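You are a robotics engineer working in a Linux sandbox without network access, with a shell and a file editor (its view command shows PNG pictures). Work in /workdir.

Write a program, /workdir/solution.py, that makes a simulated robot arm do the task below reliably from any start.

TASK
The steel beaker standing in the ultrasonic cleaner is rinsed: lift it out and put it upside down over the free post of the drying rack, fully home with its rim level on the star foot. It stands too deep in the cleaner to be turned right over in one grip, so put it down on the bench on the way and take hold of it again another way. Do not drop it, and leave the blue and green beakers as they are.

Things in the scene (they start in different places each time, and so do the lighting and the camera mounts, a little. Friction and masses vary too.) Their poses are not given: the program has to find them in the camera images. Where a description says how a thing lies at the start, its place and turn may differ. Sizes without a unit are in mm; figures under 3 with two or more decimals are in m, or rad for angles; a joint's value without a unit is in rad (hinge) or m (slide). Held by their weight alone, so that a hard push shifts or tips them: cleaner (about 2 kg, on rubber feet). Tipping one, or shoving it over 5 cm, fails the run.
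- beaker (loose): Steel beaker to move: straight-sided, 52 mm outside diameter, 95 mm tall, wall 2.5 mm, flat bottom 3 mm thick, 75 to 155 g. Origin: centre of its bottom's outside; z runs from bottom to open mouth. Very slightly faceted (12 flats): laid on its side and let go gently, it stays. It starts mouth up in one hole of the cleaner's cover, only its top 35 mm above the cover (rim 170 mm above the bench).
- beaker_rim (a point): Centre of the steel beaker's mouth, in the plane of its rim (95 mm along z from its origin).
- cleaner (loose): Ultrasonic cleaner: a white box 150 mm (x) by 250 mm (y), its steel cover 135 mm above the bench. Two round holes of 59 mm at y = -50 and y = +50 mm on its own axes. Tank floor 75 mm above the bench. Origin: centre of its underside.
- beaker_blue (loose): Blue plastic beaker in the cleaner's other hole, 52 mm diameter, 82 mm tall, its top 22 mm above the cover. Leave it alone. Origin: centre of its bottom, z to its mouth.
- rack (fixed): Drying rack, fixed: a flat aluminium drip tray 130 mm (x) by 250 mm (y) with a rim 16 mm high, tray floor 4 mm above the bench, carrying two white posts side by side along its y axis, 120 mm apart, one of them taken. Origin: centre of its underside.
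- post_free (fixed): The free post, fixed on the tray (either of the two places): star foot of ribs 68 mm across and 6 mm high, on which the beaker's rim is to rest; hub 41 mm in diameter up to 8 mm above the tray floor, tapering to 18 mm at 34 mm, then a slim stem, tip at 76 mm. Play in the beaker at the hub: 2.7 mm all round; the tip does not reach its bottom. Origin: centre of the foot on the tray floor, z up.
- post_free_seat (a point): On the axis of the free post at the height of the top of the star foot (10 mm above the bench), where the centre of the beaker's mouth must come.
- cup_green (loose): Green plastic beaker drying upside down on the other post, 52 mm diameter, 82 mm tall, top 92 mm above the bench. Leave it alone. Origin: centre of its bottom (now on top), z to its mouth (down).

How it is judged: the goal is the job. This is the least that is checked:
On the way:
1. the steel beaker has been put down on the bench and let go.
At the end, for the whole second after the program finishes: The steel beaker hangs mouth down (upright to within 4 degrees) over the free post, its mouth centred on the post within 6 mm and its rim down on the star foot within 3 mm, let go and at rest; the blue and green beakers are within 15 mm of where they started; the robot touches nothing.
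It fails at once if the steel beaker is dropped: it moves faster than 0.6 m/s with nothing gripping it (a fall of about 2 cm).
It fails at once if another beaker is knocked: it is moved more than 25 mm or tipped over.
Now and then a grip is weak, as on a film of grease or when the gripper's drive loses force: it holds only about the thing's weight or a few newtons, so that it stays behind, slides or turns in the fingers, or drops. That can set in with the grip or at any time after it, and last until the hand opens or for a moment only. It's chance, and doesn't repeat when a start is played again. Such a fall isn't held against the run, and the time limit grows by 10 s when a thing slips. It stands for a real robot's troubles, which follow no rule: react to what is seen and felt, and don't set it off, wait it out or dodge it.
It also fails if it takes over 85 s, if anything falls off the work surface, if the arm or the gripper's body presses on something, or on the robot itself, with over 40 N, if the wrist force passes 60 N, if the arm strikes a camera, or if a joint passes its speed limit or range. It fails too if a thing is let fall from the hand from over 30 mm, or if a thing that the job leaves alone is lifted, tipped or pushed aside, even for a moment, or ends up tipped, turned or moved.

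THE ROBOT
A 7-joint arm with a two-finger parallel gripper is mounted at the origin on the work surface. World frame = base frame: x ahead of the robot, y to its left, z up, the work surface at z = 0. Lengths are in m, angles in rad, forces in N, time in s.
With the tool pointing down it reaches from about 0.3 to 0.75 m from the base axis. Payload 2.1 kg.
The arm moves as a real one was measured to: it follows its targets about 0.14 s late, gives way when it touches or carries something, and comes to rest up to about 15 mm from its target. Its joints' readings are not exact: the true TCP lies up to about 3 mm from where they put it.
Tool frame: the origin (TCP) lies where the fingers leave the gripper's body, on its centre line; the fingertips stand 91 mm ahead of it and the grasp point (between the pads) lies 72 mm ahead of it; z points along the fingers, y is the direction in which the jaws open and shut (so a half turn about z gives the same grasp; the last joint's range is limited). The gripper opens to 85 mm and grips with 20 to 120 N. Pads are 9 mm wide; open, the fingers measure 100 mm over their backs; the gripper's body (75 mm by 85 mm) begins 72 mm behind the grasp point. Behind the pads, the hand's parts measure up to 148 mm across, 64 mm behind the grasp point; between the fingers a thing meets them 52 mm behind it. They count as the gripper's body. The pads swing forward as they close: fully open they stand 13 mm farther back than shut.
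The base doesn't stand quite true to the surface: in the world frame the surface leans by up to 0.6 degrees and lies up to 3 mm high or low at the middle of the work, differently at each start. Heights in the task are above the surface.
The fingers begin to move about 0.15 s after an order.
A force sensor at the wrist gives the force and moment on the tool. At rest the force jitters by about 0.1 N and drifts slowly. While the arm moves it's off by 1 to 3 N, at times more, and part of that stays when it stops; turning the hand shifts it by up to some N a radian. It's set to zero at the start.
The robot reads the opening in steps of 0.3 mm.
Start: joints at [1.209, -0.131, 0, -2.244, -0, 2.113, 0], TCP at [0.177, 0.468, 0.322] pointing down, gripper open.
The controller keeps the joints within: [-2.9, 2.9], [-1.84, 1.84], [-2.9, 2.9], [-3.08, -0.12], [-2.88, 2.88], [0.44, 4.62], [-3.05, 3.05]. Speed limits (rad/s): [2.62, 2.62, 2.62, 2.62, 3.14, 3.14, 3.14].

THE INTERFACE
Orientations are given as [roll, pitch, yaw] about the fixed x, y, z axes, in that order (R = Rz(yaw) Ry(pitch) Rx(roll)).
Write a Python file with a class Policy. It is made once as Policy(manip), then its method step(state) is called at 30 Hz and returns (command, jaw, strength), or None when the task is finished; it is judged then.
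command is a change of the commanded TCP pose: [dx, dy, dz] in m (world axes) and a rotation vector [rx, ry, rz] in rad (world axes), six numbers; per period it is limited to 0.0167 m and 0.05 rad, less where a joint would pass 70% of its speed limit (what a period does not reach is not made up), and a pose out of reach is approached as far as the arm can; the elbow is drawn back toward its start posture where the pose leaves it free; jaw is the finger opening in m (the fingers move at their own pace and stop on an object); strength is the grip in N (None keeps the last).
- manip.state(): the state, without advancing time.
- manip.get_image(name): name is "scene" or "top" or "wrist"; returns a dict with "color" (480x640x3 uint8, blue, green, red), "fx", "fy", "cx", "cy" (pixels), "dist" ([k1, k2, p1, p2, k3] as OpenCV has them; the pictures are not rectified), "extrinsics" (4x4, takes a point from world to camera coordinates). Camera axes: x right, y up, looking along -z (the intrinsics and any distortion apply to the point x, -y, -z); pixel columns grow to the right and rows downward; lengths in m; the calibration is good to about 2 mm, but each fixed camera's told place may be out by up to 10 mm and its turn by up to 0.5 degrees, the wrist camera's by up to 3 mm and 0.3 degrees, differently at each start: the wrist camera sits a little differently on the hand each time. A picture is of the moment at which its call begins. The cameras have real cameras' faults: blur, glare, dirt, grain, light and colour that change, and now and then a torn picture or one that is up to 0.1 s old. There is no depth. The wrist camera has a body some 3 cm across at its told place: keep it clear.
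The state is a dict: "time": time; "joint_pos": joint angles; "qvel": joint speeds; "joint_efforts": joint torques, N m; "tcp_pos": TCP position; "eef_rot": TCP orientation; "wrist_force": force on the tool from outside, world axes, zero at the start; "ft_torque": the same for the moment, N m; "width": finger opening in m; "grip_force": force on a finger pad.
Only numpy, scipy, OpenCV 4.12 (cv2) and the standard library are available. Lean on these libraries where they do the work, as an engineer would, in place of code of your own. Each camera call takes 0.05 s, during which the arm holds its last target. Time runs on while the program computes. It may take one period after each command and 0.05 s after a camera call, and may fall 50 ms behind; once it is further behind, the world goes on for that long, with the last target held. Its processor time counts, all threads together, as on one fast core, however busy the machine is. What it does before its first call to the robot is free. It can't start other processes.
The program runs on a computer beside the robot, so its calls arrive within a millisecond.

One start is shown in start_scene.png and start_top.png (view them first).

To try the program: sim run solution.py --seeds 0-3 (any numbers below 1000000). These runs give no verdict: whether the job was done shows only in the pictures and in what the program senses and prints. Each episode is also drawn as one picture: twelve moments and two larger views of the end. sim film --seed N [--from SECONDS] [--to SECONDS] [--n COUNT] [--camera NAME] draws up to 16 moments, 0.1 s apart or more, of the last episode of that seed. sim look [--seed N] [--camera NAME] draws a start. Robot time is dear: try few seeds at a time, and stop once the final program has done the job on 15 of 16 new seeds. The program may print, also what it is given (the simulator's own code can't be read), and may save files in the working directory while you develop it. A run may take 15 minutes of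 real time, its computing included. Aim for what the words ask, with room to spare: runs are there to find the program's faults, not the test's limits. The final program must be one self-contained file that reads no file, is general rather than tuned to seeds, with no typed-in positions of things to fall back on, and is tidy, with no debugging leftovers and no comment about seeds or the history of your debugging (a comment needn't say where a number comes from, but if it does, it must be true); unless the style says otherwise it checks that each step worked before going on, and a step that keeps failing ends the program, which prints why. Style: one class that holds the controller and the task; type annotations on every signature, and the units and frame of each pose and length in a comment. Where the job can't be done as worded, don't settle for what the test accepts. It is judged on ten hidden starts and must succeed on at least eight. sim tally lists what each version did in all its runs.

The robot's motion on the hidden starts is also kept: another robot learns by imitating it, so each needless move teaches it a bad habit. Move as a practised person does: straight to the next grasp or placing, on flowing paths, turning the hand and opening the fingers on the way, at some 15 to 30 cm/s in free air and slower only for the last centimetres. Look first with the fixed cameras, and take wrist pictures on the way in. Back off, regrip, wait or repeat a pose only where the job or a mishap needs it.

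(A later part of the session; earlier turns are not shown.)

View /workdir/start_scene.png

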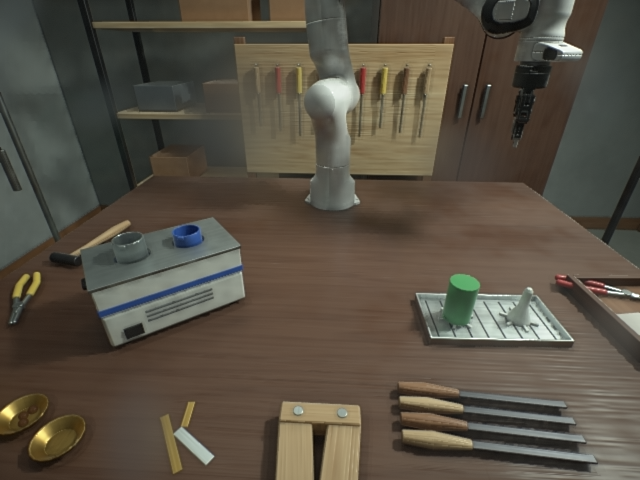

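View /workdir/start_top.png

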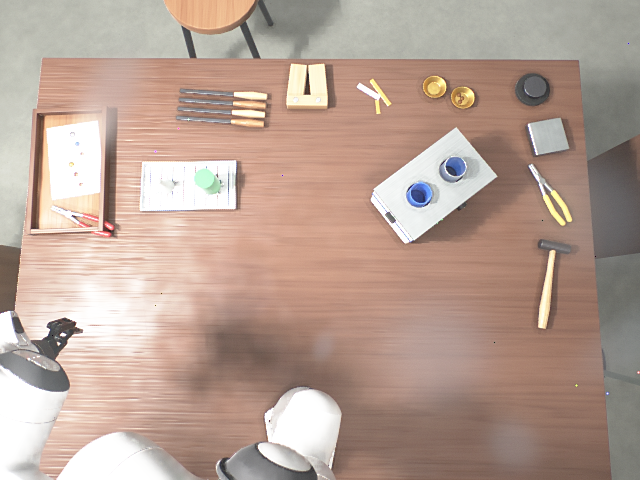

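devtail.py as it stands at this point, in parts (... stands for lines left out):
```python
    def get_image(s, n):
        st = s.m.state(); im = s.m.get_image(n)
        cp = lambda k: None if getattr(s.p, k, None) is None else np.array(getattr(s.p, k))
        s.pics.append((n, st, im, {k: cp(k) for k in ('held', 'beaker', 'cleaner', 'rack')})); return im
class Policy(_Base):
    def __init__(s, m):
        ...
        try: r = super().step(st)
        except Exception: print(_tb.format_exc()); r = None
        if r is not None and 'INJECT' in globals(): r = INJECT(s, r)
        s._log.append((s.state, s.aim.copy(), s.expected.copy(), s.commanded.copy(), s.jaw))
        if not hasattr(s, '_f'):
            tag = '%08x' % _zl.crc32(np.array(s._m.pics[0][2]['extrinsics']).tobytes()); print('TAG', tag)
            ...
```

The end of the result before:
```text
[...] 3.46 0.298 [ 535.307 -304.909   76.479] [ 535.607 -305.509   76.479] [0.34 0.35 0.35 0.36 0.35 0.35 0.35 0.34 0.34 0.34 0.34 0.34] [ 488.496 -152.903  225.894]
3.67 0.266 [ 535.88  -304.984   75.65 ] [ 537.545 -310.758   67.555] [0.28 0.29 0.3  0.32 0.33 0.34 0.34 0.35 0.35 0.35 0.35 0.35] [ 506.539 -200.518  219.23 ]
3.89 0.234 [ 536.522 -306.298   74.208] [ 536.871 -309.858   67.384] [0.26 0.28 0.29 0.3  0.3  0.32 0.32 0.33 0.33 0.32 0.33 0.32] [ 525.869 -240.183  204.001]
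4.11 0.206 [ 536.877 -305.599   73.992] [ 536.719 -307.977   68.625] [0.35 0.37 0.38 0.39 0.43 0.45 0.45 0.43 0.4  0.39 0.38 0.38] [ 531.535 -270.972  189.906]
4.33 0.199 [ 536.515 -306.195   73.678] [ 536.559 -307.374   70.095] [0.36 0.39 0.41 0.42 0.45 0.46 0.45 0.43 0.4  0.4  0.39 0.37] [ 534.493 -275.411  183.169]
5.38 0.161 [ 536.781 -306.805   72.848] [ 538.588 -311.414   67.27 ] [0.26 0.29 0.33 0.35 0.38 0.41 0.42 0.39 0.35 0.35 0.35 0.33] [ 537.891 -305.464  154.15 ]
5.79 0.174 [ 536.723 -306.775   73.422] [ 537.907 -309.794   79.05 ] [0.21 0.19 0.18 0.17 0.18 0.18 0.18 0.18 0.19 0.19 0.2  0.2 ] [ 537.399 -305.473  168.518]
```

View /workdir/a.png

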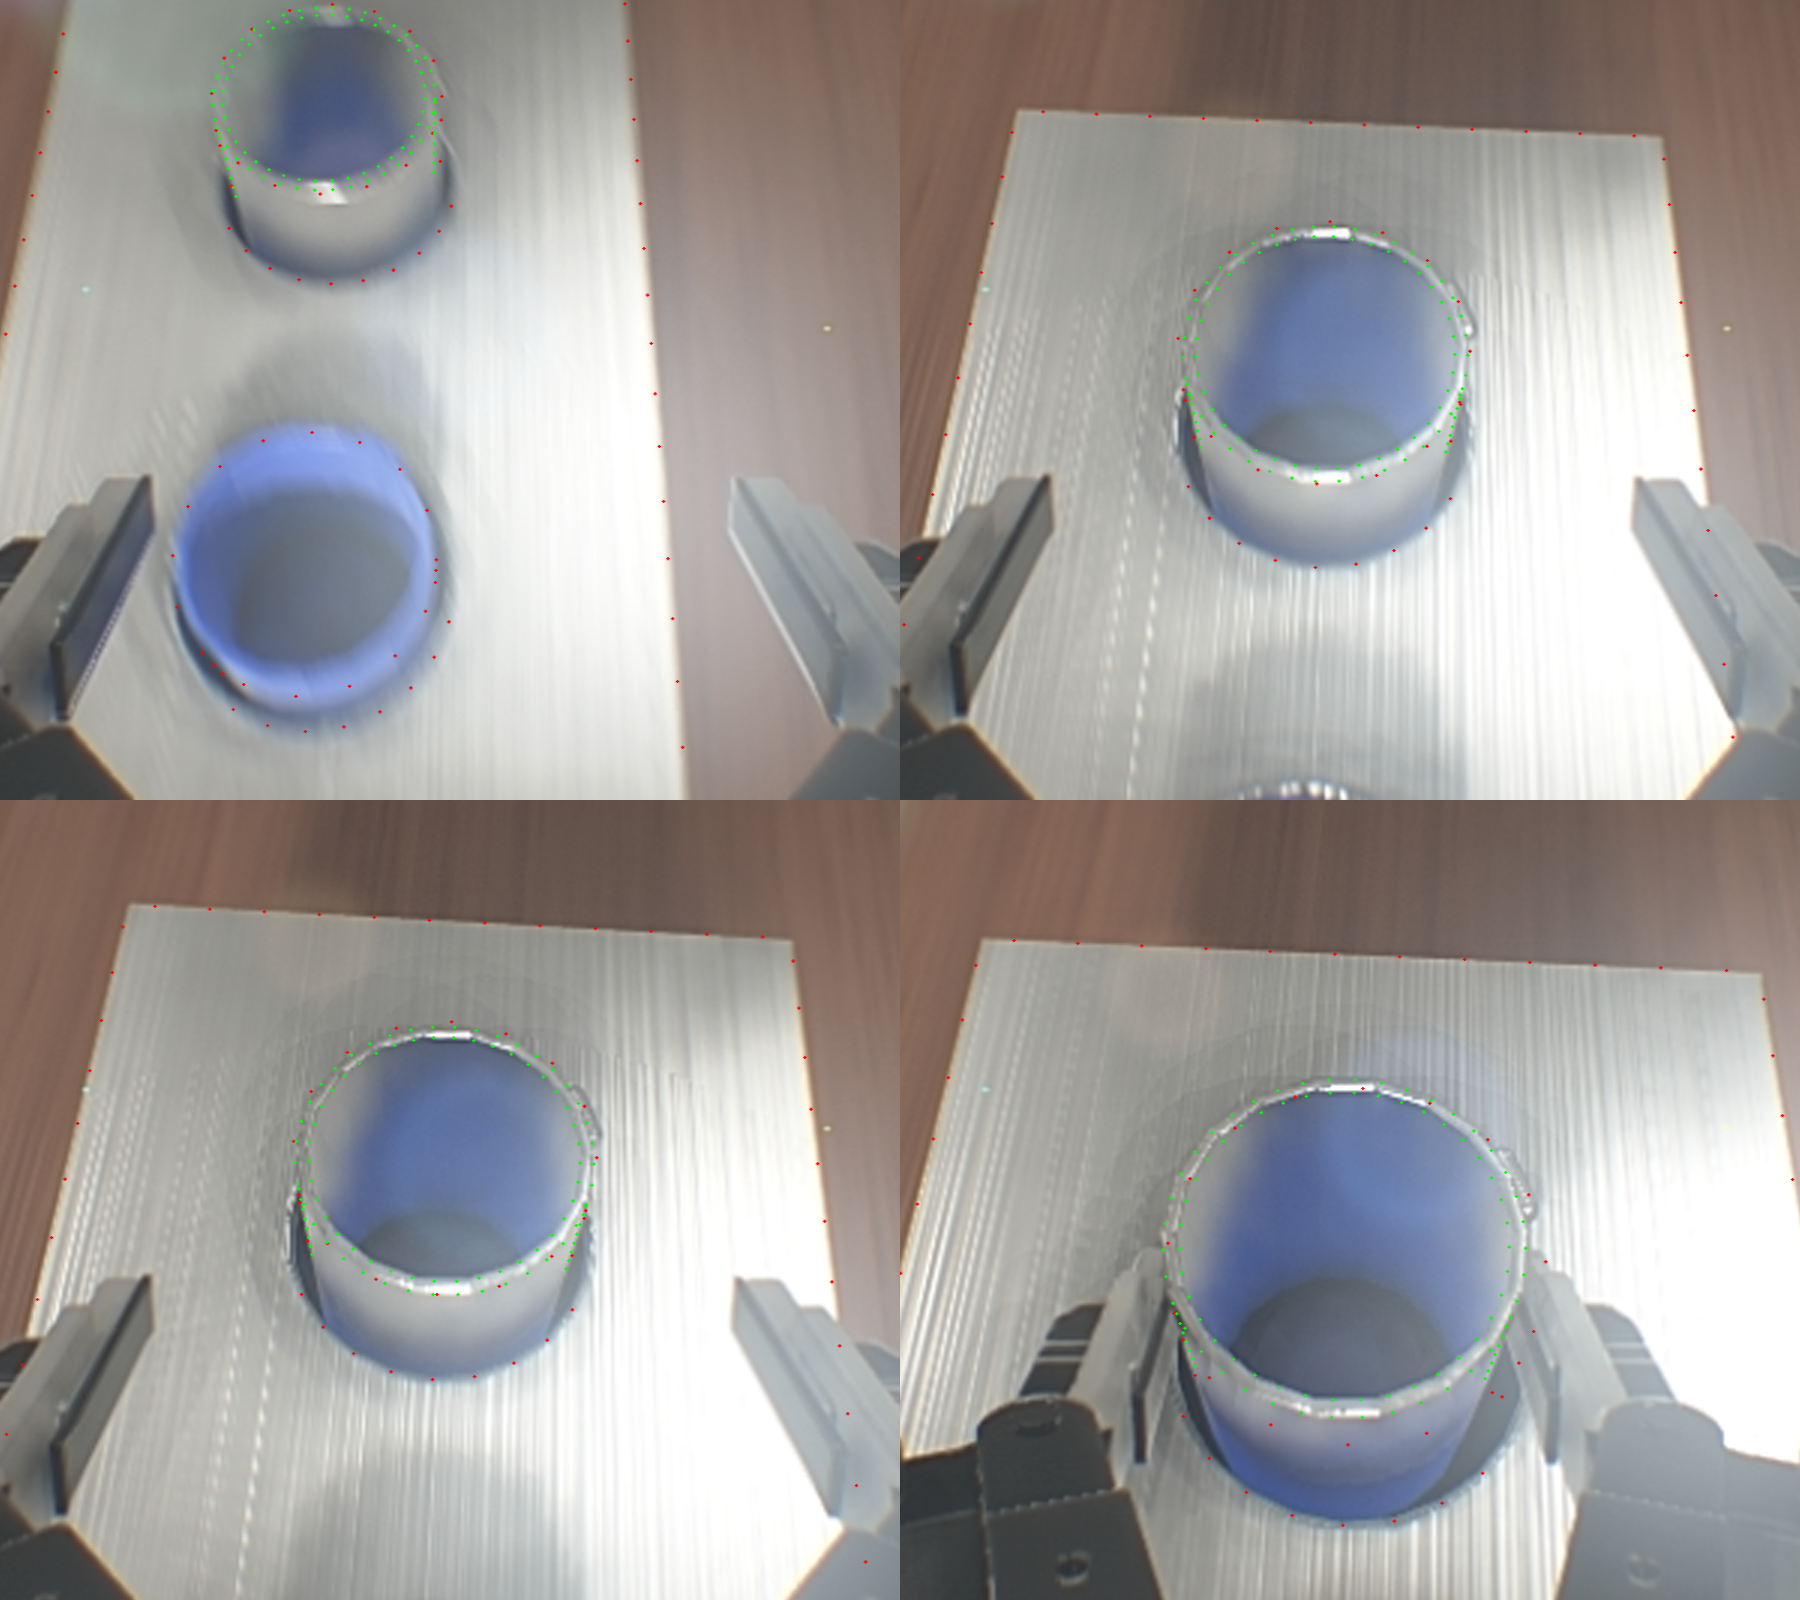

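```bash
cd /workdir; python3 - <<'E'
s=open('p1.py').read()
def rep(a,b,new):
    global s
    i=s.index(a);j=s.index(b,i);s=s[:i]+new+s[j:]
rep('Units: m, rad','"""\n\nfrom collections','''Units: m, rad, N, s; picture coordinates in pixels. Frames: "world" is the robot's base
frame and "tool" the TCP frame. The cleaner's and the rack's frames are the task's, turned
so that the plastic beaker is on the +y side. The steel beaker's frame lies at its centre,
with z toward the mouth.
A *pose* is a 4x4 matrix from a thing's own frame to the frame named.
A *stance* is a hand pose with a level jaw axis, [x, y, z, yaw, tilt]: the pinch point
(m, world), the heading of the tool's x axis and the turn about the jaw axis (rad).
Tilt 0 points straight down; with a positive tilt the wrist camera is uppermost.
A *hold* is the beaker's place in the hand, [x, y, z, angle]: its centre (m, tool) and
how far its mouth would lean from straight up toward the heading at tilt 0 (rad).
''')
s=s.replace("from scipy.interpolate import BPoly, PchipInterpolator\n","from scipy.interpolate import BPoly, PchipInterpolator\nfrom scipy.ndimage import uniform_filter1d\n")
rep('Steps = Gen','\n\n# ----','''Steps = Generator[None, None, Any]  # an action: yields once per control period
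Route = PchipInterpolator  # time (s) -> [stance, path still to go (m)]

UP = np.array([0.0, 0.0, 1.0])

# The things (m, each in its own frame).
RADIUS, BORE = 0.0254, 0.0229  # steel beaker: mean outer and inner radius over its 12 flats
HALF = 0.0475  # half its height
CLEANER_SIZE = (0.076, 0.126, 0.135)  # half x, half y, height
TRAY_SIZE = (0.065, 0.125, 0.016)  # half x, half y, height
HOLE_RADIUS, TRAY_FLOOR = 0.0295, 0.004
STEEL_CENTRE = np.array([0.0, -0.05, 0.075 + HALF])  # cleaner frame
BLUE_TOP = np.array([0.0, 0.05, 0.157])  # cleaner frame
SEAT = np.array([0.0, -0.06, 0.010])  # rack frame
POST_TIP = np.array([0.0, -0.06, 0.080])  # rack frame
GREEN_TOP = np.array([0.0, 0.06, 0.092])  # rack frame
POST_PROFILE = ((0.0205, 0.012), (0.009, 0.038), (0.007, 0.074))  # radius, z in the rack frame

# The arm: modified DH rows (a in m, d in m, alpha in rad), the last one ending at the TCP.
LINKS = ((0, 0.333, 0), (0, 0, -np.pi / 2), (0, 0.316, np.pi / 2), (0.0825, 0, np.pi / 2),
         (-0.0825, 0.384, -np.pi / 2), (0, 0, np.pi / 2), (0.088, 0.2078, np.pi / 2))
JOINT_LOW = np.array([-2.9, -1.84, -2.9, -3.08, -2.88, 0.44, -3.05])  # rad
JOINT_HIGH = np.array([2.9, 1.84, 2.9, -0.7, 2.88, 4.62, 3.05])  # rad; elbow kept from stretching
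JOINT_SPEED = 0.66 * np.array([2.62] * 4 + [3.14] * 3)  # rad/s; the robot cuts commands at 70 %
# Rough figures for how the arm gives way, used to push through its friction.
JOINT_FRICTION = np.array([0.55, 0.9, 0.55, 0.85, 0.5, 0.26, 0.23])  # N m
JOINT_STIFFNESS = np.diag([40.0, 30, 50, 25, 35, 25, 10])  # N m/rad
TOOL_STIFFNESS = np.diag([400.0] * 3 + [15.0] * 3)  # N/m and N m/rad
PERIOD, SHUTTER = 1 / 30, 0.05  # s per command and per picture
LAG = 0.056  # s: the arm follows like three such lags in a row
GAIN_P, GAIN_I, GAIN_D = 0.6, 5.0, 0.05  # on the pose error; 1, 1/s and s
PINCH = 0.075  # m along tool z: where the beaker's axis passes between the pads
OPEN, GRIP = 0.085, 70.0  # jaw opening in m, grip in N
HOLDING = (0.043, 0.056)  # m: openings that mean the beaker is between the pads

# The motion.
SLANT, MAX_TILT = np.radians(45), np.radians(58)  # usual and largest tilt of the hand
CRUISE, NEAR, CREEP = 0.28, 0.11, 0.025  # m/s: in free air, beside things, feeling for contact
ACCELERATION = 0.7  # m/s^2
STANCE_SCALE = np.array([1, 1, 1, 0.23, 0.23])  # m of path per unit of a stance
OVERTRAVEL = 0.010  # m that a placing move may go on below the expected contact
TOUCH, BUMP = 3.0, 22.0  # N: contact when placing, unexpected collision
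SEEN = 0.27  # least outline score that counts as having seen a thing
MAX_MISHAPS, TIME_LIMIT = 4, 80.0  # the program gives up beyond these; s
''')
rep('def beaker_outline','def cleaner_outline','''def beaker_outline(eye: Array) -> Array:
    """The whole steel beaker."""
    edges = [flanks(eye, 0, (RADIUS, -HALF), (RADIUS, HALF), 20),
             ring(0, -HALF, RADIUS, 40, None if eye[2] < -HALF else eye),
             ring(0, HALF, RADIUS, 40, None if eye[2] > HALF else eye)]
    if eye[2] > HALF:
        edges.append(ring(0, HALF, BORE, 40))
    return np.vstack(edges)


def distant_outline(eye: Array) -> Array:
    """A few samples of the steel beaker, enough for a wide search."""
    return beaker_outline(eye)[::3]


def sunk_outline(eye: Array) -> Array:
    """The part of the steel beaker that stands above the cleaner's cover."""
    cover = CLEANER_SIZE[2] - STEEL_CENTRE[2]
    return np.vstack([flanks(eye, 0, (RADIUS, cover), (RADIUS, HALF), 8),
                      ring(0, HALF, RADIUS, 40), ring(0, HALF, BORE, 40)])


''')
s=s.replace("STEEL_BASE + LENGTH * UP","STEEL_CENTRE + HALF * UP")
rep('def link_poses','def link_poses','''def hold_pose(hold: Array) -> Array:
    """The beaker's pose in the tool frame for a hold."""
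    return make_pose(hold[:3], np.diag([1, -1, -1]) @ swing(0, hold[3]))


def hold_of(pose: Array) -> Array:
    """The hold nearest to a beaker pose in the tool frame."""
    return np.r_[pose[:3, 3], np.arctan2(pose[0, 2], -pose[2, 2])]


def bearing(vector: Array) -> float:
    """Heading (rad) of a world vector, or of a world point as seen from the robot's base."""
    return float(np.arctan2(vector[1], vector[0]))


def beaker_pose(centre: Array, axis: Array) -> Array:
    """World pose of the beaker from its centre (m) and the direction of its mouth."""
    return make_pose(centre, swing(bearing(axis), np.arctan2(np.hypot(*axis[:2]), axis[2])))


''')
rep('\n\n# ---------------------------------------------------------------- outlines','\n\n# ---------------------------------------------------------------- outlines','''

def moved(pose: Array, change: Array) -> Array:
    """A pose after a shift (m) and a turn about its origin (rad), both in its parent frame."""
    return make_pose(pose[:3, 3] + change[:3], turn(change[3:]) @ pose[:3, :3])


def median_pose(poses: Sequence[Array]) -> Array:
    """Median of the last three poses, which outvotes one stale or torn picture."""
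    return moved(poses[-1], np.median([difference(pose, poses[-1]) for pose in poses[-3:]], axis=0))
''')
s=s.replace("pose = make_pose(pose[:3, 3] + move[:3], turn(move[3:]) @ pose[:3, :3])","pose = moved(pose, move)")
rep('def search','def best','''def search(view: View, outline: Outline, poses: Sequence[Array], shifts: Array,
           blur: float) -> list[tuple[float, Array]]:
    """For each world pose, its best score and pose over the shifts (m, thing's frame)."""
    field = cv2.GaussianBlur(view.edges, (0, 0), blur)
    found = []
    for pose in poses:
        scores = match(view, field, outline, pose, shifts @ pose[:3, :3].T)
        found.append((float(scores.max()), pose @ make_pose(shifts[scores.argmax()])))
    return found


''')
rep('def search','def search','''def match(view: View, field: Array, outline: Outline, pose: Array, shifts: Array) -> Array:
    """How well (-1..1) an edge field bears out an outline at each shift (m, world) of a world pose."""
    points, wanted = trace(view, outline, pose)
    seen = sample(field, project(view, points + shifts[:, None]))
    return seen.reshape(len(shifts), -1) @ wanted.ravel() / len(points)


''')
s=s.replace("wide = lattice(spread(0.03, 0.005), spread(0.025, 0.005), [0])","wide = lattice(spread(0.03, 0.005), spread(0.03, 0.005), [0])")
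rep('def hand_parts','def hand_parts','''def fit_holder(view: View, outline: Outline, guess: Array) -> tuple[float, Array]:
    """Score and world pose of the cleaner or the post in a wrist view, near a world pose."""
    _, pose = best(search(view, outline, [guess], lattice(spread(0.026, 0.002), spread(0.026, 0.002), [0]), 2.5))
    return refine(view, outline, pose, np.diag([0.004, 0.004, 0.004, 0, 0, 0.02])[[0, 1, 2, 5]])


def fit_sunk(view: View, cleaner: Array) -> tuple[float, Array]:
    """Score and world pose of the steel beaker in its hole, given the cleaner's world pose."""
    play = lattice(spread(0.005, 0.001), spread(0.005, 0.001), [0])
    _, pose = best(search(view, sunk_outline, [cleaner @ make_pose(STEEL_CENTRE)], play, 1.0))
    return refine(view, sunk_outline, pose, 0.002 * np.eye(6)[:3])


def fit_resting(view: View, guess: Array, lean: float = 0.01) -> tuple[float, Array]:
    """Score and world pose of the free beaker near a world pose, leaning from it by about `lean` (rad)."""
    yaws = spread(0.2, 0.1) if abs(guess[2, 2]) < 0.7 else [0.0]
    level = lattice(spread(0.014, 0.002), spread(0.014, 0.002), spread(0.004, 0.004))
    poses = [moved(guess, np.r_[0, 0, 0, yaw * UP]) for yaw in yaws]
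    _, pose = best(search(view, beaker_outline, poses, level @ guess[:3, :3], 2.0))
    return refine(view, beaker_outline, pose, np.diag([0.003, 0.003, 0.002, lean, lean, 0.05]))


def fit_held(view: View, hold: Array) -> tuple[float, Array]:
    """Score and hold of the beaker in a wrist view, even if it has slid or turned from `hold`."""
    def polish(found: list[tuple[float, Array]]) -> tuple[float, Array]:
        freedom = np.zeros((4, 6))
        freedom[:3, :3] = (view.tool[:3, :3] * [0.003, 0.002, 0.003]).T
        freedom[3, 3:] = 0.03 * view.tool[:3, 1]
        score, pose = refine(view, beaker_outline, best(found)[1], freedom)
        return score, hold_of(np.linalg.inv(view.tool) @ pose)

    def turned(angles: Array) -> list[Array]:
        return [view.tool @ make_pose(PINCH * UP, turn([0, angle, 0])) @ make_pose(-PINCH * UP)
                @ hold_pose(hold) for angle in angles]

    near = lattice(spread(0.004, 0.001), spread(0.002, 0.001), spread(0.004, 0.002))
    wide = lattice(spread(0.010, 0.002), [0], spread(0.03, 0.0025))
    kept = polish(search(view, beaker_outline, turned(np.zeros(1)), near, 1.5))
    slipped = polish(search(view, beaker_outline, turned(spread(1.8, 0.1)), wide, 2.5))
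    return slipped if slipped[0] > max(kept[0], SEEN) + 0.05 else kept


def shows_mouth(view: View, pose: Array) -> bool:
    """Whether the end of the beaker (world pose) that faces the camera is the open one."""
    return True


def find_loose(views: Sequence[View], cleaner: Array) -> tuple[float, Array]:
    """Score and world pose of the beaker anywhere on the bench or the cleaner (world pose).

    Which end is the mouth is left open.
    """
    def scan(axes: Sequence[Array], places: Array, blur: float) -> list[tuple[float, Array]]:
        fields = [cv2.GaussianBlur(view.edges, (0, 0), blur) for view in views]
        found = []
        for axis in axes:
            pose = beaker_pose((HALF if axis[2] > 0.5 else RADIUS) * UP, axis)
            scores = sum(match(view, field, distant_outline, pose, places) for view, field in zip(views, fields))
            found += [(float(scores[k]), make_pose(places[k]) @ pose) for k in np.argsort(scores)[-2:]]
        return found

    ground = lattice(np.arange(0.1, 0.8, 0.006), spread(0.66, 0.006), [0])  # m, world
    ground = ground[np.abs(np.linalg.norm(ground, axis=1) - 0.52) < 0.3]
    on_cover = np.all(np.abs(apply(np.linalg.inv(cleaner), ground)[:, :2]) < CLEANER_SIZE[:2], axis=1)
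    ground[on_cover, 2] = CLEANER_SIZE[2]
    rough = scan([UP] + [turn(yaw * UP)[:, 0] for yaw in np.radians(np.arange(0, 180, 15))], ground, 1.8)
    fine = []
    for k in np.argsort([score for score, _ in rough])[-8:]:
        centre, axis = rough[k][1][:3, 3], rough[k][1][:3, 2]
        foot = centre - (HALF if axis[2] > 0.5 else RADIUS) * UP
        fine += scan([turn(yaw * UP) @ axis for yaw in spread(0.16, 0.08)],
                     foot + lattice(spread(0.008, 0.002), spread(0.008, 0.002), [0, 0.006]), 1.2)
    return best(fine)


''')
open('p1.py','w').write(s)
E
cat > p2.py <<'E'
# ---------------------------------------------------------------- paths

HAND_POINTS = np.vstack([  # m, tool frame
    lattice([-0.005, 0.005], [-0.05, 0.05], [0.06, 0.087]),  # fingers
    lattice([-0.014, 0.014], [-0.07, -0.045, 0.045, 0.07], [0.035]),  # knuckles
    lattice([-0.018, 0.018], spread(0.074, 0.037), [0.008]),  # palm
    lattice(spread(0.0375, 0.0375), spread(0.0425, 0.0425), np.linspace(-0.1, 0, 5)),  # body
    lattice([-0.092, -0.06], [-0.015, 0.02], [-0.1, -0.065]),  # camera
    lattice(spread(0.07, 0.07), spread(0.07, 0.035), [-0.12, -0.18])])  # wrist
BEAKER_POINTS = np.vstack([ring(0, z, RADIUS, 12)[:, :3] for z in spread(HALF, HALF)])  # m, beaker frame


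def solid_gap(beyond: Array) -> Array:
    """Signed distance (m) to a box or cylinder, from how far (m) a point lies beyond each of its bounds."""
    return np.linalg.norm(np.maximum(beyond, 0), axis=-1) + np.minimum(beyond.max(axis=-1), 0)


def time_path(path: Array, limits: Array) -> Route:
    """Time a row of stances from rest to rest, within a speed limit (m/s) for each."""
    steps = np.diff(path, axis=0) * STANCE_SCALE
    lengths = np.linalg.norm(steps, axis=1) + 1e-9
    along = np.r_[0, np.cumsum(lengths)]
    bends = np.linalg.norm(np.diff(steps / lengths[:, None], axis=0), axis=1) / lengths[1:]  # 1/m
    squares = np.r_[0, np.minimum(limits[1:-1] ** 2, 1.5 * ACCELERATION / (bends + 1e-6) + NEAR ** 2), 0]
    speeds = np.sqrt(np.min(squares + 2 * ACCELERATION * np.abs(along - along[:, None]), axis=1))
    times = np.r_[0, np.cumsum(2 * lengths / (speeds[1:] + speeds[:-1]))]
    ticks = np.arange(-3, times[-1] / PERIOD + 4) * PERIOD
    samples = Route(times, np.column_stack([path, along[-1] - along]))(np.clip(ticks, 0, times[-1]))
    return Route(ticks - ticks[0], uniform_filter1d(samples, 7, axis=0, mode="nearest"))


# ---------------------------------------------------------------- controller and task

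class Policy:
    """Steers the arm through the job. A step that goes wrong raises RuntimeError."""

    def __init__(self, manip: Any) -> None:
        cv2.setNumThreads(1)
        self.manip = manip
        self._sense(manip.state())
        self.aim = np.r_[self.pinch, self.state["eef_rot"][2], 0.0]  # stance wanted now
        self.lagging = np.tile(self.aim, (4, 1))  # the last aim sent, and the same after each lag
        self.commanded = self.tool.copy()  # the robot's own target pose, world
        self.error = np.zeros(6)  # pose error at the pinch point (m, rad; world)
        self.trim = np.zeros(6)  # its integral's share of the command (m, rad; world)
        self.sliding = np.zeros(7)  # sense (-1..1) in which each joint last moved
        self.idle_force = np.zeros(3)  # wrist reading without contact (N, world)
        self.correction = np.zeros(5)  # change of the current route's goal stance
        self.sent_at = self.state["time"]  # s
        self.jaw = OPEN  # m
        self.cleaner, self.rack, self.beaker = np.eye(4), np.eye(4), np.eye(4)  # world poses, at rest
        self.hold: Array | None = None  # None while the hand is empty
        self.start_views: dict[str, View] = {}
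        self.rested = False  # whether the beaker has been put down on the bench
        self.task = self._run()

    def step(self, state: dict[str, Any]) -> tuple[Array, float, float] | None:
        """Advance one period: TCP change (m, rad; world), jaw opening (m) and grip (N)."""
        self._sense(state)
        try:
            next(self.task)
        except StopIteration:
            return None
        return self._servo(), self.jaw, GRIP

    # ------------------------------------------------------------ the task

    def _run(self) -> Steps:
        """Take the beaker and put it down, each time nearer to the goal, until it is on the post."""
        if not any(self._survey() for _ in range(4)):
            print("Giving up: the fixed cameras do not show the cleaner and the rack.")
            return
        mishaps, lost = 0, False
        while mishaps <= MAX_MISHAPS and self.state["time"] < TIME_LIMIT:
            try:
                if lost:
                    yield from self._recover()
                    lost = False
                else:
                    yield from self._pick()
                    yield from self._place()
                if self._is_home():
                    print("Done: the beaker is home on the post.")
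                    return
            except RuntimeError as mishap:
                print(f"Mishap at {self.state['time']:.1f} s: {mishap}.")
                mishaps, lost = mishaps + 1, True
        print("Giving up:", "too many mishaps." if mishaps > MAX_MISHAPS else "out of time.")

    def _survey(self) -> bool:
        """Find the cleaner and the rack with the fixed cameras; say whether both were seen."""
        top, scene = views = [make_view(self.manip.get_image(name)) for name in ("top", "scene")]
        self.start_views = {"top": top, "scene": scene}
        top.holders, scene.holders, poses = [], [], []
        for outline, channel, mark in ((cleaner_outline, 0, BLUE_TOP - 0.007 * UP),
                                       (rack_outline, 1, GREEN_TOP - 0.03 * UP)):
            found = find_holder(views, outline, channel, mark)
            good = [pose for score, pose in found if score > max(SEEN + 0.05, 0.55 * best(found)[0])]
            if not good:
                return False
            poses.append(median_pose(good))
            for view, (score, pose) in zip(views, found):
                view.holders.append(pose if score > SEEN else poses[-1])
        self.cleaner, self.rack = poses
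        self.beaker = self.cleaner @ make_pose(STEEL_CENTRE)
        return True

    def _pick(self) -> Steps:
        """Go to the beaker, correcting the aim from wrist pictures on the way, and grip it."""
        goal, along = self._choose_grasp()
        planned, sunk = self.beaker, self._is_sunk(self.beaker)
        far = np.linalg.norm(goal[:3] - self.aim[:3]) > 0.12
        entry = -0.035 * tool_pose(goal)[:3, 2] if far else 0.008 * UP
        route = self._route(goal, 0.004 * UP * (self.aim[2] < goal[2] + 0.015), entry)
        cleaners, beakers = [], []
        for left, view in self._follow(route, (0.012, 0.26), 0.15):
            if view is not None:
                if sunk:
                    score, pose = fit_holder(view, cleaner_outline, self.cleaner)
                    if score > SEEN:
                        cleaners.append(pose)
                        self.cleaner = median_pose(cleaners)
                        rim_score, rim = fit_sunk(view, pose)
                        pose = rim if rim_score > SEEN else pose @ make_pose(STEEL_CENTRE)
                else:
                    score, pose = fit_resting(view, self.beaker)
                if score > SEEN:
                    beakers.append(pose)
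                    self.beaker = median_pose(beakers)
                    self.correction[:3] = apply(self.beaker, along * UP) - goal[:3]
                    if abs(planned[2, 2]) < 0.7:
                        self.correction[3] = wrap(bearing(self.beaker[:3, 2]) - bearing(planned[:3, 2]))
            if left < 0.012 and not beakers:
                raise RuntimeError("the wrist camera does not see the beaker where it should be")
            yield
        yield from self._arrive()
        yield from self._work_jaw(0.0)
        self.hold = hold_of(np.linalg.inv(self.tool) @ self.beaker) * [1, 0, 1, 1]
        self._check_grip()

    def _place(self) -> Steps:
        """Carry the beaker to the best place that its hold allows, and let go."""
        for _ in range(5):
            lean, hang = self._choose_lean()
            if (yield from self._carry(lean, hang)):
                break
        else:
            raise RuntimeError("the beaker could not be put down in five tries")
        self.beaker, self.hold = self.tool @ hold_pose(self.hold), None
        yield from self._work_jaw(OPEN)
        if hang:
            yield from self._withdraw()
            if not self._confirm():
                raise RuntimeError("the beaker is not seen on the post")
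        else:
            self.rested = True

    def _carry(self, lean: float, hang: bool) -> Steps:
        """Bring the beaker, leaning by `lean` (rad), down on the post or the bench.

        Returns True once it rests there and False if the move must be planned anew.
        """
        centre, yaw = self._choose_spot(lean, hang)
        goal = self._stance_for(centre - OVERTRAVEL * UP, yaw, lean)
        entry = OVERTRAVEL + (POST_TIP[2] - SEAT[2] + 0.018 if hang else 0.015)
        feel = OVERTRAVEL + 0.006  # m before the route's end at which contact is expected
        route = self._route(goal, self._lift_needed() * UP, entry * UP, feel)
        holds, doubts, seats = [], 0, []
        for left, view in self._follow(route, (feel + 0.004, np.inf), 0.2):
            self._check_grip()
            if view is not None:
                score, hold = fit_held(view, self.hold)
                hold[3] = self.hold[3] + wrap(hold[3] - self.hold[3])
                if score > SEEN:
                    shifted = np.linalg.norm((hold - self.hold) * [1, 0, 1, HALF]) > 0.009
                    doubts = doubts + 1 if shifted else 0
                    if doubts > 1:
                        print(f"The beaker has shifted in the fingers at {self.state['time']:.1f} s.")
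                        self.hold = hold
                        return False
                    if not shifted:
                        holds.append(hold)
                        self.hold = np.median(holds[-5:], axis=0)
                if hang and left < entry + 0.1:
                    self._sight_post(view, seats)
                    centre = apply(self.rack, SEAT + HALF * UP)
                self.correction = self._stance_for(centre - OVERTRAVEL * UP, yaw, lean) - goal
            if left < entry and self._contact()[2] > (TOUCH if left < feel else 2.5 * TOUCH):
                break
            yield
        gap = yield from self._press(centre[2] if hang else np.inf)
        if hang and gap > 0.05:
            print("The beaker met the tip of the post: taking it to be the wrong way up.")
            self.hold[3] = wrap(self.hold[3] + np.pi)
        return gap < 0.005

    def _press(self, height: float) -> Steps:
        """Press the beaker down lightly, giving way sideways, until its centre is at `height` (m, world).

        Returns how far (m) above that it stayed.
        """
        self.aim[2] = self.pinch[2] - 0.001
        for _ in range(45):
            self._check_grip()
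            force, gap = self._contact(), apply(self.tool, self.hold[:3])[2] - height
            if force[2] > TOUCH and not 0.002 < gap < 0.05:
                break
            self.aim[:2] += 0.003 * PERIOD * (force[:2] - np.clip(force[:2], -1.5, 1.5))
            self.aim[2] += 0.003 * PERIOD * (force[2] - 2 * TOUCH)
            yield
        return gap

    def _withdraw(self) -> Steps:
        """Draw the open hand back, clear of the beaker."""
        yield from self._travel(self.aim + np.r_[0.025 * UP - 0.04 * self.tool[:3, 2], 0, 0], 0.0)

    def _recover(self) -> Steps:
        """After a mishap, get the hand empty and find out where the beaker is."""
        self.aim[:3] = self.lagging[1, :3]
        if self.hold is not None and HOLDING[0] < self.state["width"] < HOLDING[1]:
            yield from self._place()
            return
        self.hold = None
        yield from self._work_jaw(OPEN)
        if self._confirm():
            return
        lost_at = self.pinch
        for side in (0.0, -np.sign(lost_at[1]) * 0.7, np.sign(lost_at[1]) * 0.5):
            spot = turn(side * UP) @ lost_at * min(1.0, 0.62 / np.hypot(*lost_at[:2]))
            yield from self._travel(np.r_[spot[:2], 0.29, bearing(spot) + 1.3, 0.1], 0.03 * (side == 0))
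            for self.beaker in (self.cleaner @ make_pose(STEEL_CENTRE),
                                beaker_pose(apply(self.rack, SEAT + HALF * UP), -UP)):
                if self._confirm():
                    return
            score, self.beaker = find_loose([self._wrist_view(), *self._changes()], self.cleaner)
            if score > SEEN and (yield from self._inspect()):
                return
        raise RuntimeError("the beaker is nowhere to be seen")

    def _inspect(self) -> Steps:
        """Look closely at one end of the beaker to tell mouth from bottom; say whether it was there."""
        centre, axis = self.beaker[:3, 3], self.beaker[:3, 2]
        usual = bearing(centre) + 0.5
        if axis[2] > 0.7:
            stances = [np.r_[centre + 0.12 * UP, self.aim[3], 0.1]]
        else:
            yaw = usual + wrap(2 * (bearing(axis) - usual)) / 2
            stances = [np.r_[centre + turn(yaw * UP) @ [ahead, 0, height], yaw, tilt]
                       for ahead, height, tilt in ((-0.06, 0.09, -0.5), (0.15, 0.07, 0.7), (-0.1, 0.17, -0.4),
                                                   (0.2, 0.17, 0.6), (-0.08, 0.17, 0.0), (0.2, 0.17, 0.3))]
        yield from self._travel(stances[self._first_workable(stances, 0.02)], 0.0)
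        view = self._wrist_view()
        score, pose = fit_resting(view, self.beaker, 0.1)
        mouth_faces_camera = (view.eye - pose[:3, 3]) @ pose[:3, 2] > 0
        sense = 1 if mouth_faces_camera == shows_mouth(view, pose) else -1
        self.beaker = beaker_pose(pose[:3, 3], sense * pose[:3, 2])
        return score > SEEN

    # ------------------------------------------------------------ checks

    def _check_grip(self) -> None:
        """Raise unless the jaws stand a beaker's width apart."""
        if not HOLDING[0] < self.state["width"] < HOLDING[1]:
            raise RuntimeError(f"the beaker is not in the fingers ({1000 * self.state['width']:.0f} mm apart)")

    def _confirm(self) -> bool:
        """Whether the wrist camera sees the beaker about where it is believed to be; updates its pose."""
        for _ in range(2):
            view = self._wrist_view()
            score, pose = (fit_sunk(view, self.cleaner) if self._is_sunk(self.beaker)
                           else fit_resting(view, self.beaker, 0.03))
            if score > SEEN:
                self.beaker = pose
                return True
        return False

    def _is_sunk(self, pose: Array) -> bool:
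        """Whether a beaker at this world pose is in line with its hole in the cleaner."""
        return bool(np.linalg.norm((pose[:3, 3] - apply(self.cleaner, STEEL_CENTRE))[:2]) < 0.015
                    and pose[2, 2] > 0.9)

    def _is_home(self) -> bool:
        """Whether the beaker was last seen mouth down on the seat."""
        miss = apply(self.beaker, HALF * UP) - apply(self.rack, SEAT)
        return bool(np.hypot(*miss[:2]) < 0.008 and miss[2] < 0.005 and self.beaker[2, 2] < -np.cos(0.07))

    # ------------------------------------------------------------ pictures

    def _wrist_view(self) -> View:
        """A wrist picture with the gripper blanked out; `tool` is the tool's world pose at the time."""
        self._sense(self.manip.state())
        view = make_view(self.manip.get_image("wrist"))
        view.tool = self.tool
        for part in hand_parts(self.state["width"]):
            hide(view, apply(self.tool, part))
        return view

    def _sight_post(self, view: View, seats: list[Array]) -> None:
        """Add the seat's world pose in a wrist view to `seats` and update the rack's pose."""
        hide(view, apply(view.tool @ hold_pose(self.hold), 1.06 * BEAKER_POINTS))
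        hide(view, apply(self.rack, BEAKER_POINTS + GREEN_TOP - HALF * UP))
        score, seat = fit_holder(view, post_outline, self.rack @ make_pose(SEAT))
        if score > SEEN:
            seats.append(seat)
            self.rack = median_pose(seats) @ make_pose(-SEAT)

    def _changes(self) -> list[View]:
        """The fixed cameras' views without the arm and without the edges that were there at the start."""
        links, views = link_poses(self.state["joint_pos"]), []
        bulk = 0.07 * lattice([-1, 1], [-1, 1], [-1, 1])  # m around each joint
        for name, start in self.start_views.items():
            view = make_view(self.manip.get_image(name))
            view.edges -= 0.7 * start.edges
            offset = np.mean(np.subtract(start.holders, [self.cleaner, self.rack])[:, :3, 3], axis=0)
            view.matrix = view.matrix @ make_pose(offset)
            for a, b in zip(links[:-1, :3, 3], links[1:, :3, 3]):
                hide(view, np.vstack([a + bulk, b + bulk]))
            hide(view, apply(self.tool, HAND_POINTS))
            views.append(view)
        return views

    # ------------------------------------------------------------ planning

    def _choose_grasp(self) -> tuple[Array, float]:
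        """A stance for gripping the beaker, and how far (m) from its centre toward the mouth that is."""
        centre, axis = self.beaker[:3, 3], self.beaker[:3, 2]
        toward, sides = bearing(centre), (0, 0.35, -0.35, 0.7, -0.7, 1.1, -1.1, -1.6, 1.6)
        if self._is_sunk(self.beaker):
            options = [(HALF - 0.017, toward + 2.1 + side, SLANT) for side in sides]
        elif axis[2] > 0.7:
            options = [(HALF - 0.025, toward + 1.6 + side, tilt) for tilt in (SLANT, 0) for side in sides]
        elif axis[2] < -0.7:
            options = [(0.025 - HALF, toward + 0.8 + side, tilt) for tilt in (-SLANT, 0) for side in sides]
        else:  # Lying: by the closed end if possible, else from above to lay it down afresh.
            yaw = toward + 1.0 + wrap(bearing(-axis) - toward - 1.0)
            nearest = toward + wrap(2 * (yaw - toward)) / 2
            options = [(0.025 - HALF, yaw, tilt + np.arcsin(axis[2])) for tilt in (SLANT, 0.8 * SLANT)]
            options += [(along, nearest, tilt) for tilt in (0, -0.3, 0.3) for along in (0, 0.025, -0.025)]
        stances = [np.r_[centre + along * axis, yaw, tilt] for along, yaw, tilt in options]
        index = self._first_workable(stances, 0.003)
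        return stances[index], options[index][0]

    def _choose_lean(self) -> tuple[float, bool]:
        """The lean (rad) at which to put the held beaker down, and whether that is on the post."""
        angle = wrap(self.hold[3])
        if self.rested and abs(angle) > np.pi - MAX_TILT:
            return np.pi, True
        if abs(abs(angle) - np.pi / 2) < MAX_TILT:
            return np.copysign(np.pi / 2, angle), False
        return np.pi * (abs(angle) > np.pi / 2), False

    def _choose_spot(self, lean: float, hang: bool) -> tuple[Array, float]:
        """Where the beaker's centre is to go (m, world), and the hand's yaw there (rad)."""
        seat = apply(self.rack, SEAT + HALF * UP)
        if hang:
            yaws = bearing(seat) + np.array([0.8, 0.45, 1.15, 0.1, -0.3])
            return seat, yaws[self._first_workable([self._stance_for(seat, yaw, lean) for yaw in yaws], 0.01)]
        spots = lattice(np.arange(0.3, 0.63, 0.02), spread(0.24, 0.02), [RADIUS if abs(np.sin(lean)) > 0.5 else HALF])
        detour = sum(np.linalg.norm((spots - end)[:, :2], axis=1) ** 2 for end in (self.pinch, seat))
        awkward = np.maximum(np.abs(np.linalg.norm(spots, axis=1) - 0.52) - 0.08, 0)
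        order = np.argsort(detour + awkward)
        for spot in spots[order][self._gaps(spots[order])[1:].min(axis=0) > 0.07]:
            yaw = bearing(spot) + 1.1
            lying = make_pose(spot, swing(yaw, -np.pi / 2))
            down = self._stance_for(spot, yaw - np.pi * (np.sin(lean) > 0.5), lean)
            again = np.r_[apply(lying, (0.025 - HALF) * UP), yaw, SLANT]
            points = np.vstack([apply(tool_pose(down), HAND_POINTS), apply(tool_pose(again), HAND_POINTS),
                                apply(lying, BEAKER_POINTS)])
            if self._gaps(points)[1:].min() > 0.035 and self._reachable(down):
                return spot, down[3]
        raise RuntimeError("there is no room on the bench")

    def _stance_for(self, centre: Array, yaw: float, lean: float) -> Array:
        """The stance of this yaw that has the held beaker at `centre` (m, world) and `lean` (rad)."""
        stance = np.r_[centre, yaw, wrap(lean - self.hold[3])]
        stance[:3] += centre - apply(tool_pose(stance), self.hold[:3])
        return stance

    def _lift_needed(self) -> float:
        """How far (m) the held beaker must rise straight up to be free of the hole or the post."""
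        pose = self.tool @ hold_pose(self.hold)
        lowest = apply(pose, BEAKER_POINTS)[:, 2].min()
        tops = (apply(self.cleaner, [*STEEL_CENTRE[:2], CLEANER_SIZE[2]]), apply(self.rack, POST_TIP))
        return 0.008 + max([0.0] + [top[2] - lowest for top in tops if np.hypot(*(top - pose[:3, 3])[:2]) < 0.03])

    def _first_workable(self, stances: Sequence[Array], margin: float) -> int:
        """Index of the first stance that is in reach and keeps the hand `margin` (m) off the fixtures."""
        for index, stance in enumerate(stances):
            if self._gaps(apply(tool_pose(stance), HAND_POINTS)).min() > margin and self._reachable(stance):
                return index
        raise RuntimeError("the hand cannot get to where it is needed")

    def _reachable(self, stance: Array) -> bool:
        """Whether the arm can move to a stance and keep its joints off their limits there."""
        joints = np.array(self.state["joint_pos"])
        for share in np.minimum(np.arange(1, 13) / 10, 1):
            joints[2] *= 0.8  # the robot draws its elbow back upright
            miss = difference(tool_pose(self.aim + share * (stance - self.aim)), link_poses(joints)[-1])
            joints += np.clip(np.linalg.pinv(jacobian(joints), 0.01) @ miss, -0.8, 0.8)
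        miss = difference(tool_pose(stance), link_poses(joints)[-1])
        return bool(np.linalg.norm(miss) < 0.01 and np.minimum(joints - JOINT_LOW, JOINT_HIGH - joints).min() > 0.2)

    def _gaps(self, points: Array, beaker: Array | None = None) -> Array:
        """Distances (m) of world points from the bench, each fixture and a beaker at a world pose."""
        gaps = [points[..., 2]]
        for pose, size in ((self.cleaner, CLEANER_SIZE), (self.rack, TRAY_SIZE)):
            gaps.append(solid_gap(np.abs(apply(np.linalg.inv(pose), points)) - size))
        cylinders = [(pose @ make_pose(top * [1, 1, 0]), radius, top[2]) for pose, top, radius in (
            (self.cleaner, BLUE_TOP, RADIUS), (self.rack, GREEN_TOP, RADIUS), (self.rack, POST_TIP, 0.012))]
        for pose, radius, half in cylinders + ([] if beaker is None else [(beaker, RADIUS, HALF)]):
            x, y, z = np.moveaxis(apply(np.linalg.inv(pose), points), -1, 0)
            gaps.append(solid_gap(np.stack([np.hypot(x, y) - radius, np.abs(z) - half], axis=-1)))
        return np.array(gaps)

    def _route(self, goal: Array, leave: Array, entry: Array, feel: float = 0.0) -> Route:
        """One flowing move to a stance: straight out, the lowest clear arch, and straight in.

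        `leave` and `entry` (m, world) lead from the start and from the goal to the ends of
        the arch. The last `feel` (m) is taken at a creep.
        """
        first, last = self.aim + np.r_[leave, 0, 0], goal + np.r_[entry, 0, 0]
        handle = np.clip(0.2 * np.linalg.norm((last - first)[:3]), 0.015, 0.08)
        out, back = (handle * np.r_[way, 0, 0] / (np.linalg.norm(way) + 1e-9) for way in (leave, entry))
        carrying = self.hold is not None
        body = np.vstack([HAND_POINTS, apply(hold_pose(self.hold), BEAKER_POINTS)]) if carrying else HAND_POINTS
        arches = []
        for rises in ((0, 0), (0.04, 0), (0, 0.05), (0.04, 0.05), (0.02, 0.11), (0.1, 0.04),
                      (0.07, 0.12), (0.04, 0.19), (0.18, 0.08), (0.2, 0.2)):
            controls = np.array([first, first + out, last + back, last])
            controls[1:3, 2] += rises
            arch = BPoly(controls[:, None], [0, 1])(np.linspace(0, 1, 61))
            swept = np.array([apply(tool_pose(stance), body) for stance in arch[::4]])
            gaps = self._gaps(swept, None if carrying else self.beaker).min(axis=2)
            # Near its ends the arch cannot have more room than the ends themselves have.
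            ends = [gaps[:, [k]] - 0.004 + 0.1 * np.linalg.norm((arch[::4] - arch[k])[:, :3], axis=1) for k in (0, -1)]
            arches.append((float(np.min(gaps - np.minimum(0.022, np.minimum(*ends)))), arch))
            if arches[-1][0] >= 0:
                break
        lengths = np.linalg.norm([leave, entry], axis=1)
        path = np.vstack([np.linspace(self.aim, first, round(lengths[0] / 0.002), endpoint=False), best(arches)[1],
                          np.linspace(goal, last, round(lengths[1] / 0.002), endpoint=False)[::-1]])
        gone, left = (np.linalg.norm((path - path[k]) * STANCE_SCALE, axis=1) for k in (0, -1))
        return time_path(path, np.select([left < feel, left < lengths[1], gone < lengths[0]],
                                         [CREEP, NEAR, 1.4 * NEAR], CRUISE))

    # ------------------------------------------------------------ motion

    def _follow(self, route: Route, window: tuple[float, float] = (0.0, 0.0),
                interval: float = 0.0) -> Iterator[tuple[float, View | None]]:
        """Lead the aim along a route, blending in `self.correction`.

        Yields each period the path still to go (m) and, every `interval` (s) while that
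        lies within `window`, a wrist view. The time that a picture takes is made up
        half before it and half after it, so that the arm keeps its pace.
        """
        self.correction, blend = np.zeros(5), np.zeros((2, 5))
        clock, shot_at, shoot = 0.0, -np.inf, False
        while True:
            announce = not shoot and window[0] < route(clock)[5] < window[1] and clock - shot_at > interval
            ahead = min(clock + PERIOD, route.x[-1])
            stride = difference(tool_pose(route(ahead)), tool_pose(route(clock)))
            pace = 1 / max(1.0, 1.2 * self._joint_load(stride))
            clock = min(clock + pace * (PERIOD + SHUTTER / 2 * (announce or shoot)), route.x[-1])
            blend += 0.3 * ([self.correction, blend[0]] - blend)
            self.aim = route(clock)[:5] + blend[1]
            if np.linalg.norm(self._contact()) > BUMP and clock > 0.5:
                raise RuntimeError("the hand ran into something")
            if route(clock)[5] > 0.02:
                self.idle_force += np.clip(0.1 * self._contact(), -0.15, 0.15)
            shot_at = clock if shoot else shot_at
            yield route(clock)[5], self._wrist_view() if shoot else None
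            shoot = announce
            if route(clock)[5] < 0.0003 and np.linalg.norm((self.correction - blend[1]) * STANCE_SCALE) < 0.0005:
                return

    def _travel(self, goal: Array, rise: float) -> Steps:
        """Move the empty hand to a stance, first going straight up by `rise` (m)."""
        for _ in self._follow(self._route(goal, rise * UP, np.zeros(3))):
            yield
        yield from self._arrive()

    def _arrive(self) -> Steps:
        """Let the arm catch up with the aim."""
        for _ in range(15):
            if np.linalg.norm(self.pinch - self.aim[:3]) < 0.004:
                return
            yield

    def _work_jaw(self, opening: float) -> Steps:
        """Order a jaw opening (m) and wait until the fingers have gripped or are clear."""
        self.jaw, widths = opening, []
        for _ in range(40):
            yield
            widths.append(self.state["width"])
            stopped = len(widths) > 3 and widths[-1] < 0.07 and np.ptp(widths[-3:]) < 0.0007
            if widths[-1] > 0.065 if opening == OPEN else stopped:
                return

    def _sense(self, state: dict[str, Any]) -> None:
        """Take in a state: `tool` is the tool's pose and `pinch` the pinch point (m), both in the world."""
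        self.state = state
        self.tool = make_pose(state["tcp_pos"], Rotation.from_euler("xyz", state["eef_rot"]).as_matrix())
        self.pinch = apply(self.tool, PINCH * UP)
        self.jacobian = jacobian(state["joint_pos"])

    def _contact(self) -> Array:
        """Force (N, world) of whatever touches the hand or the held beaker."""
        return self.state["wrist_force"] - self.idle_force

    def _joint_load(self, stride: Array) -> float:
        """Largest share of its allowed speed that a joint needs for one period's TCP change (m, rad; world)."""
        return float(np.max(np.abs(np.linalg.pinv(self.jacobian) @ stride) / (PERIOD * JOINT_SPEED)))

    def _servo(self) -> Array:
        """The TCP change (m, rad; world) that keeps the soft, sticking arm on the aim, one lag behind."""
        self._sense(self.manip.state())
        elapsed, self.sent_at = max(self.state["time"] - self.sent_at, PERIOD), self.state["time"]
        for k in (1, 2, 3):
            self.lagging[k] += (1 - np.exp(-elapsed / LAG)) * (self.lagging[k - 1] - self.lagging[k])
        stride = difference(tool_pose(self.aim), tool_pose(self.lagging[0]))
        self.lagging[0] = self.aim

        to_pinch = make_pose(PINCH * UP)
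        error = difference(tool_pose(self.lagging[3]) @ to_pinch, self.tool @ to_pinch)
        bound, force = np.repeat([0.005, 0.02], 3), self._contact()
        self.trim += GAIN_I * PERIOD * np.clip(error, -bound, bound)
        self.trim[:3] += 0.004 * PERIOD * (force - np.clip(force, -5, 5))  # gives way to over 5 N
        push = self.trim + GAIN_P * error + GAIN_D * (error - self.error) / elapsed
        self.error = error

        joint_steps = np.linalg.pinv(self.jacobian) @ stride
        self.sliding = np.clip(self.sliding + np.clip(joint_steps / 0.003, -0.3, 0.3), -1, 1)
        stiffness = JOINT_STIFFNESS + self.jacobian.T @ TOOL_STIFFNESS @ self.jacobian
        friction = self.jacobian @ np.linalg.solve(stiffness, JOINT_FRICTION * self.sliding)

        target = moved(moved(tool_pose(self.aim) @ to_pinch, push) @ np.linalg.inv(to_pinch), friction)
        command = difference(target, self.commanded)
        command /= max(1.0, np.linalg.norm(command[:3]) / 0.0166, np.linalg.norm(command[3:]) / 0.0499,
                       self._joint_load(command))
        self.commanded = moved(self.commanded, command)
        return command
E
cat >> devtail.py <<'E'
_FITS=[]
def _spy(name):
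    f=globals()[name]
    def g(*a,**k):
        r=f(*a,**k); _FITS.append((name+('_'+a[1].__name__ if callable(a[1]) else ''),_pk.loads(_pk.dumps(r)))); return r
    globals()[name]=g
for _n in ('fit_holder','fit_sunk','fit_resting','fit_held','find_loose','shows_mouth'): _spy(_n)
E
sed -i "s/('held', 'beaker'/('hold', 'beaker'/; s/s.commanded.copy(), s.jaw))/s.commanded.copy(), s.jaw, list(_FITS), s.idle_force.copy())); _FITS.clear()/; s/s.expected.copy()/s.lagging[3].copy()/" devtail.py
sed -i "s/B=p\[3\]\['beaker'\] if .*/B=p[3]['beaker'] if p[3]['hold'] is None else v.tool@hold_pose(p[3]['hold'])/" rv.py
cat > fits.py <<'E'
from rv import *
L,P=load(sys.argv[1]);a,b=(map(float,sys.argv[2:4]) if len(sys.argv)>2 else (0,99));j=.085
for l in L:
    if not a<=l[0]['time']<=b: continue
    if l[4]!=j: j=l[4];print('%.2f JAW'%l[0]['time'],j,'err',(apply(tool(l[0]),PINCH*UP)-l[1][:3])*1e3,'F',l[0]['wrist_force']-l[6])
    for n,r in l[5]:
        if n=='shows_mouth':print(n,r);continue
        x=r[1];print('%.2f %-26s %.2f'%(l[0]['time'],n,r[0]),(x*[1e3,1e3,1e3,57.3]).round(1) if x.ndim==1 else np.r_[(x[:3,3]*1e3).round(1),x[:3,2]])
E
./go.sh 3; python3 rv.py 3; python3 fits.py 3
```

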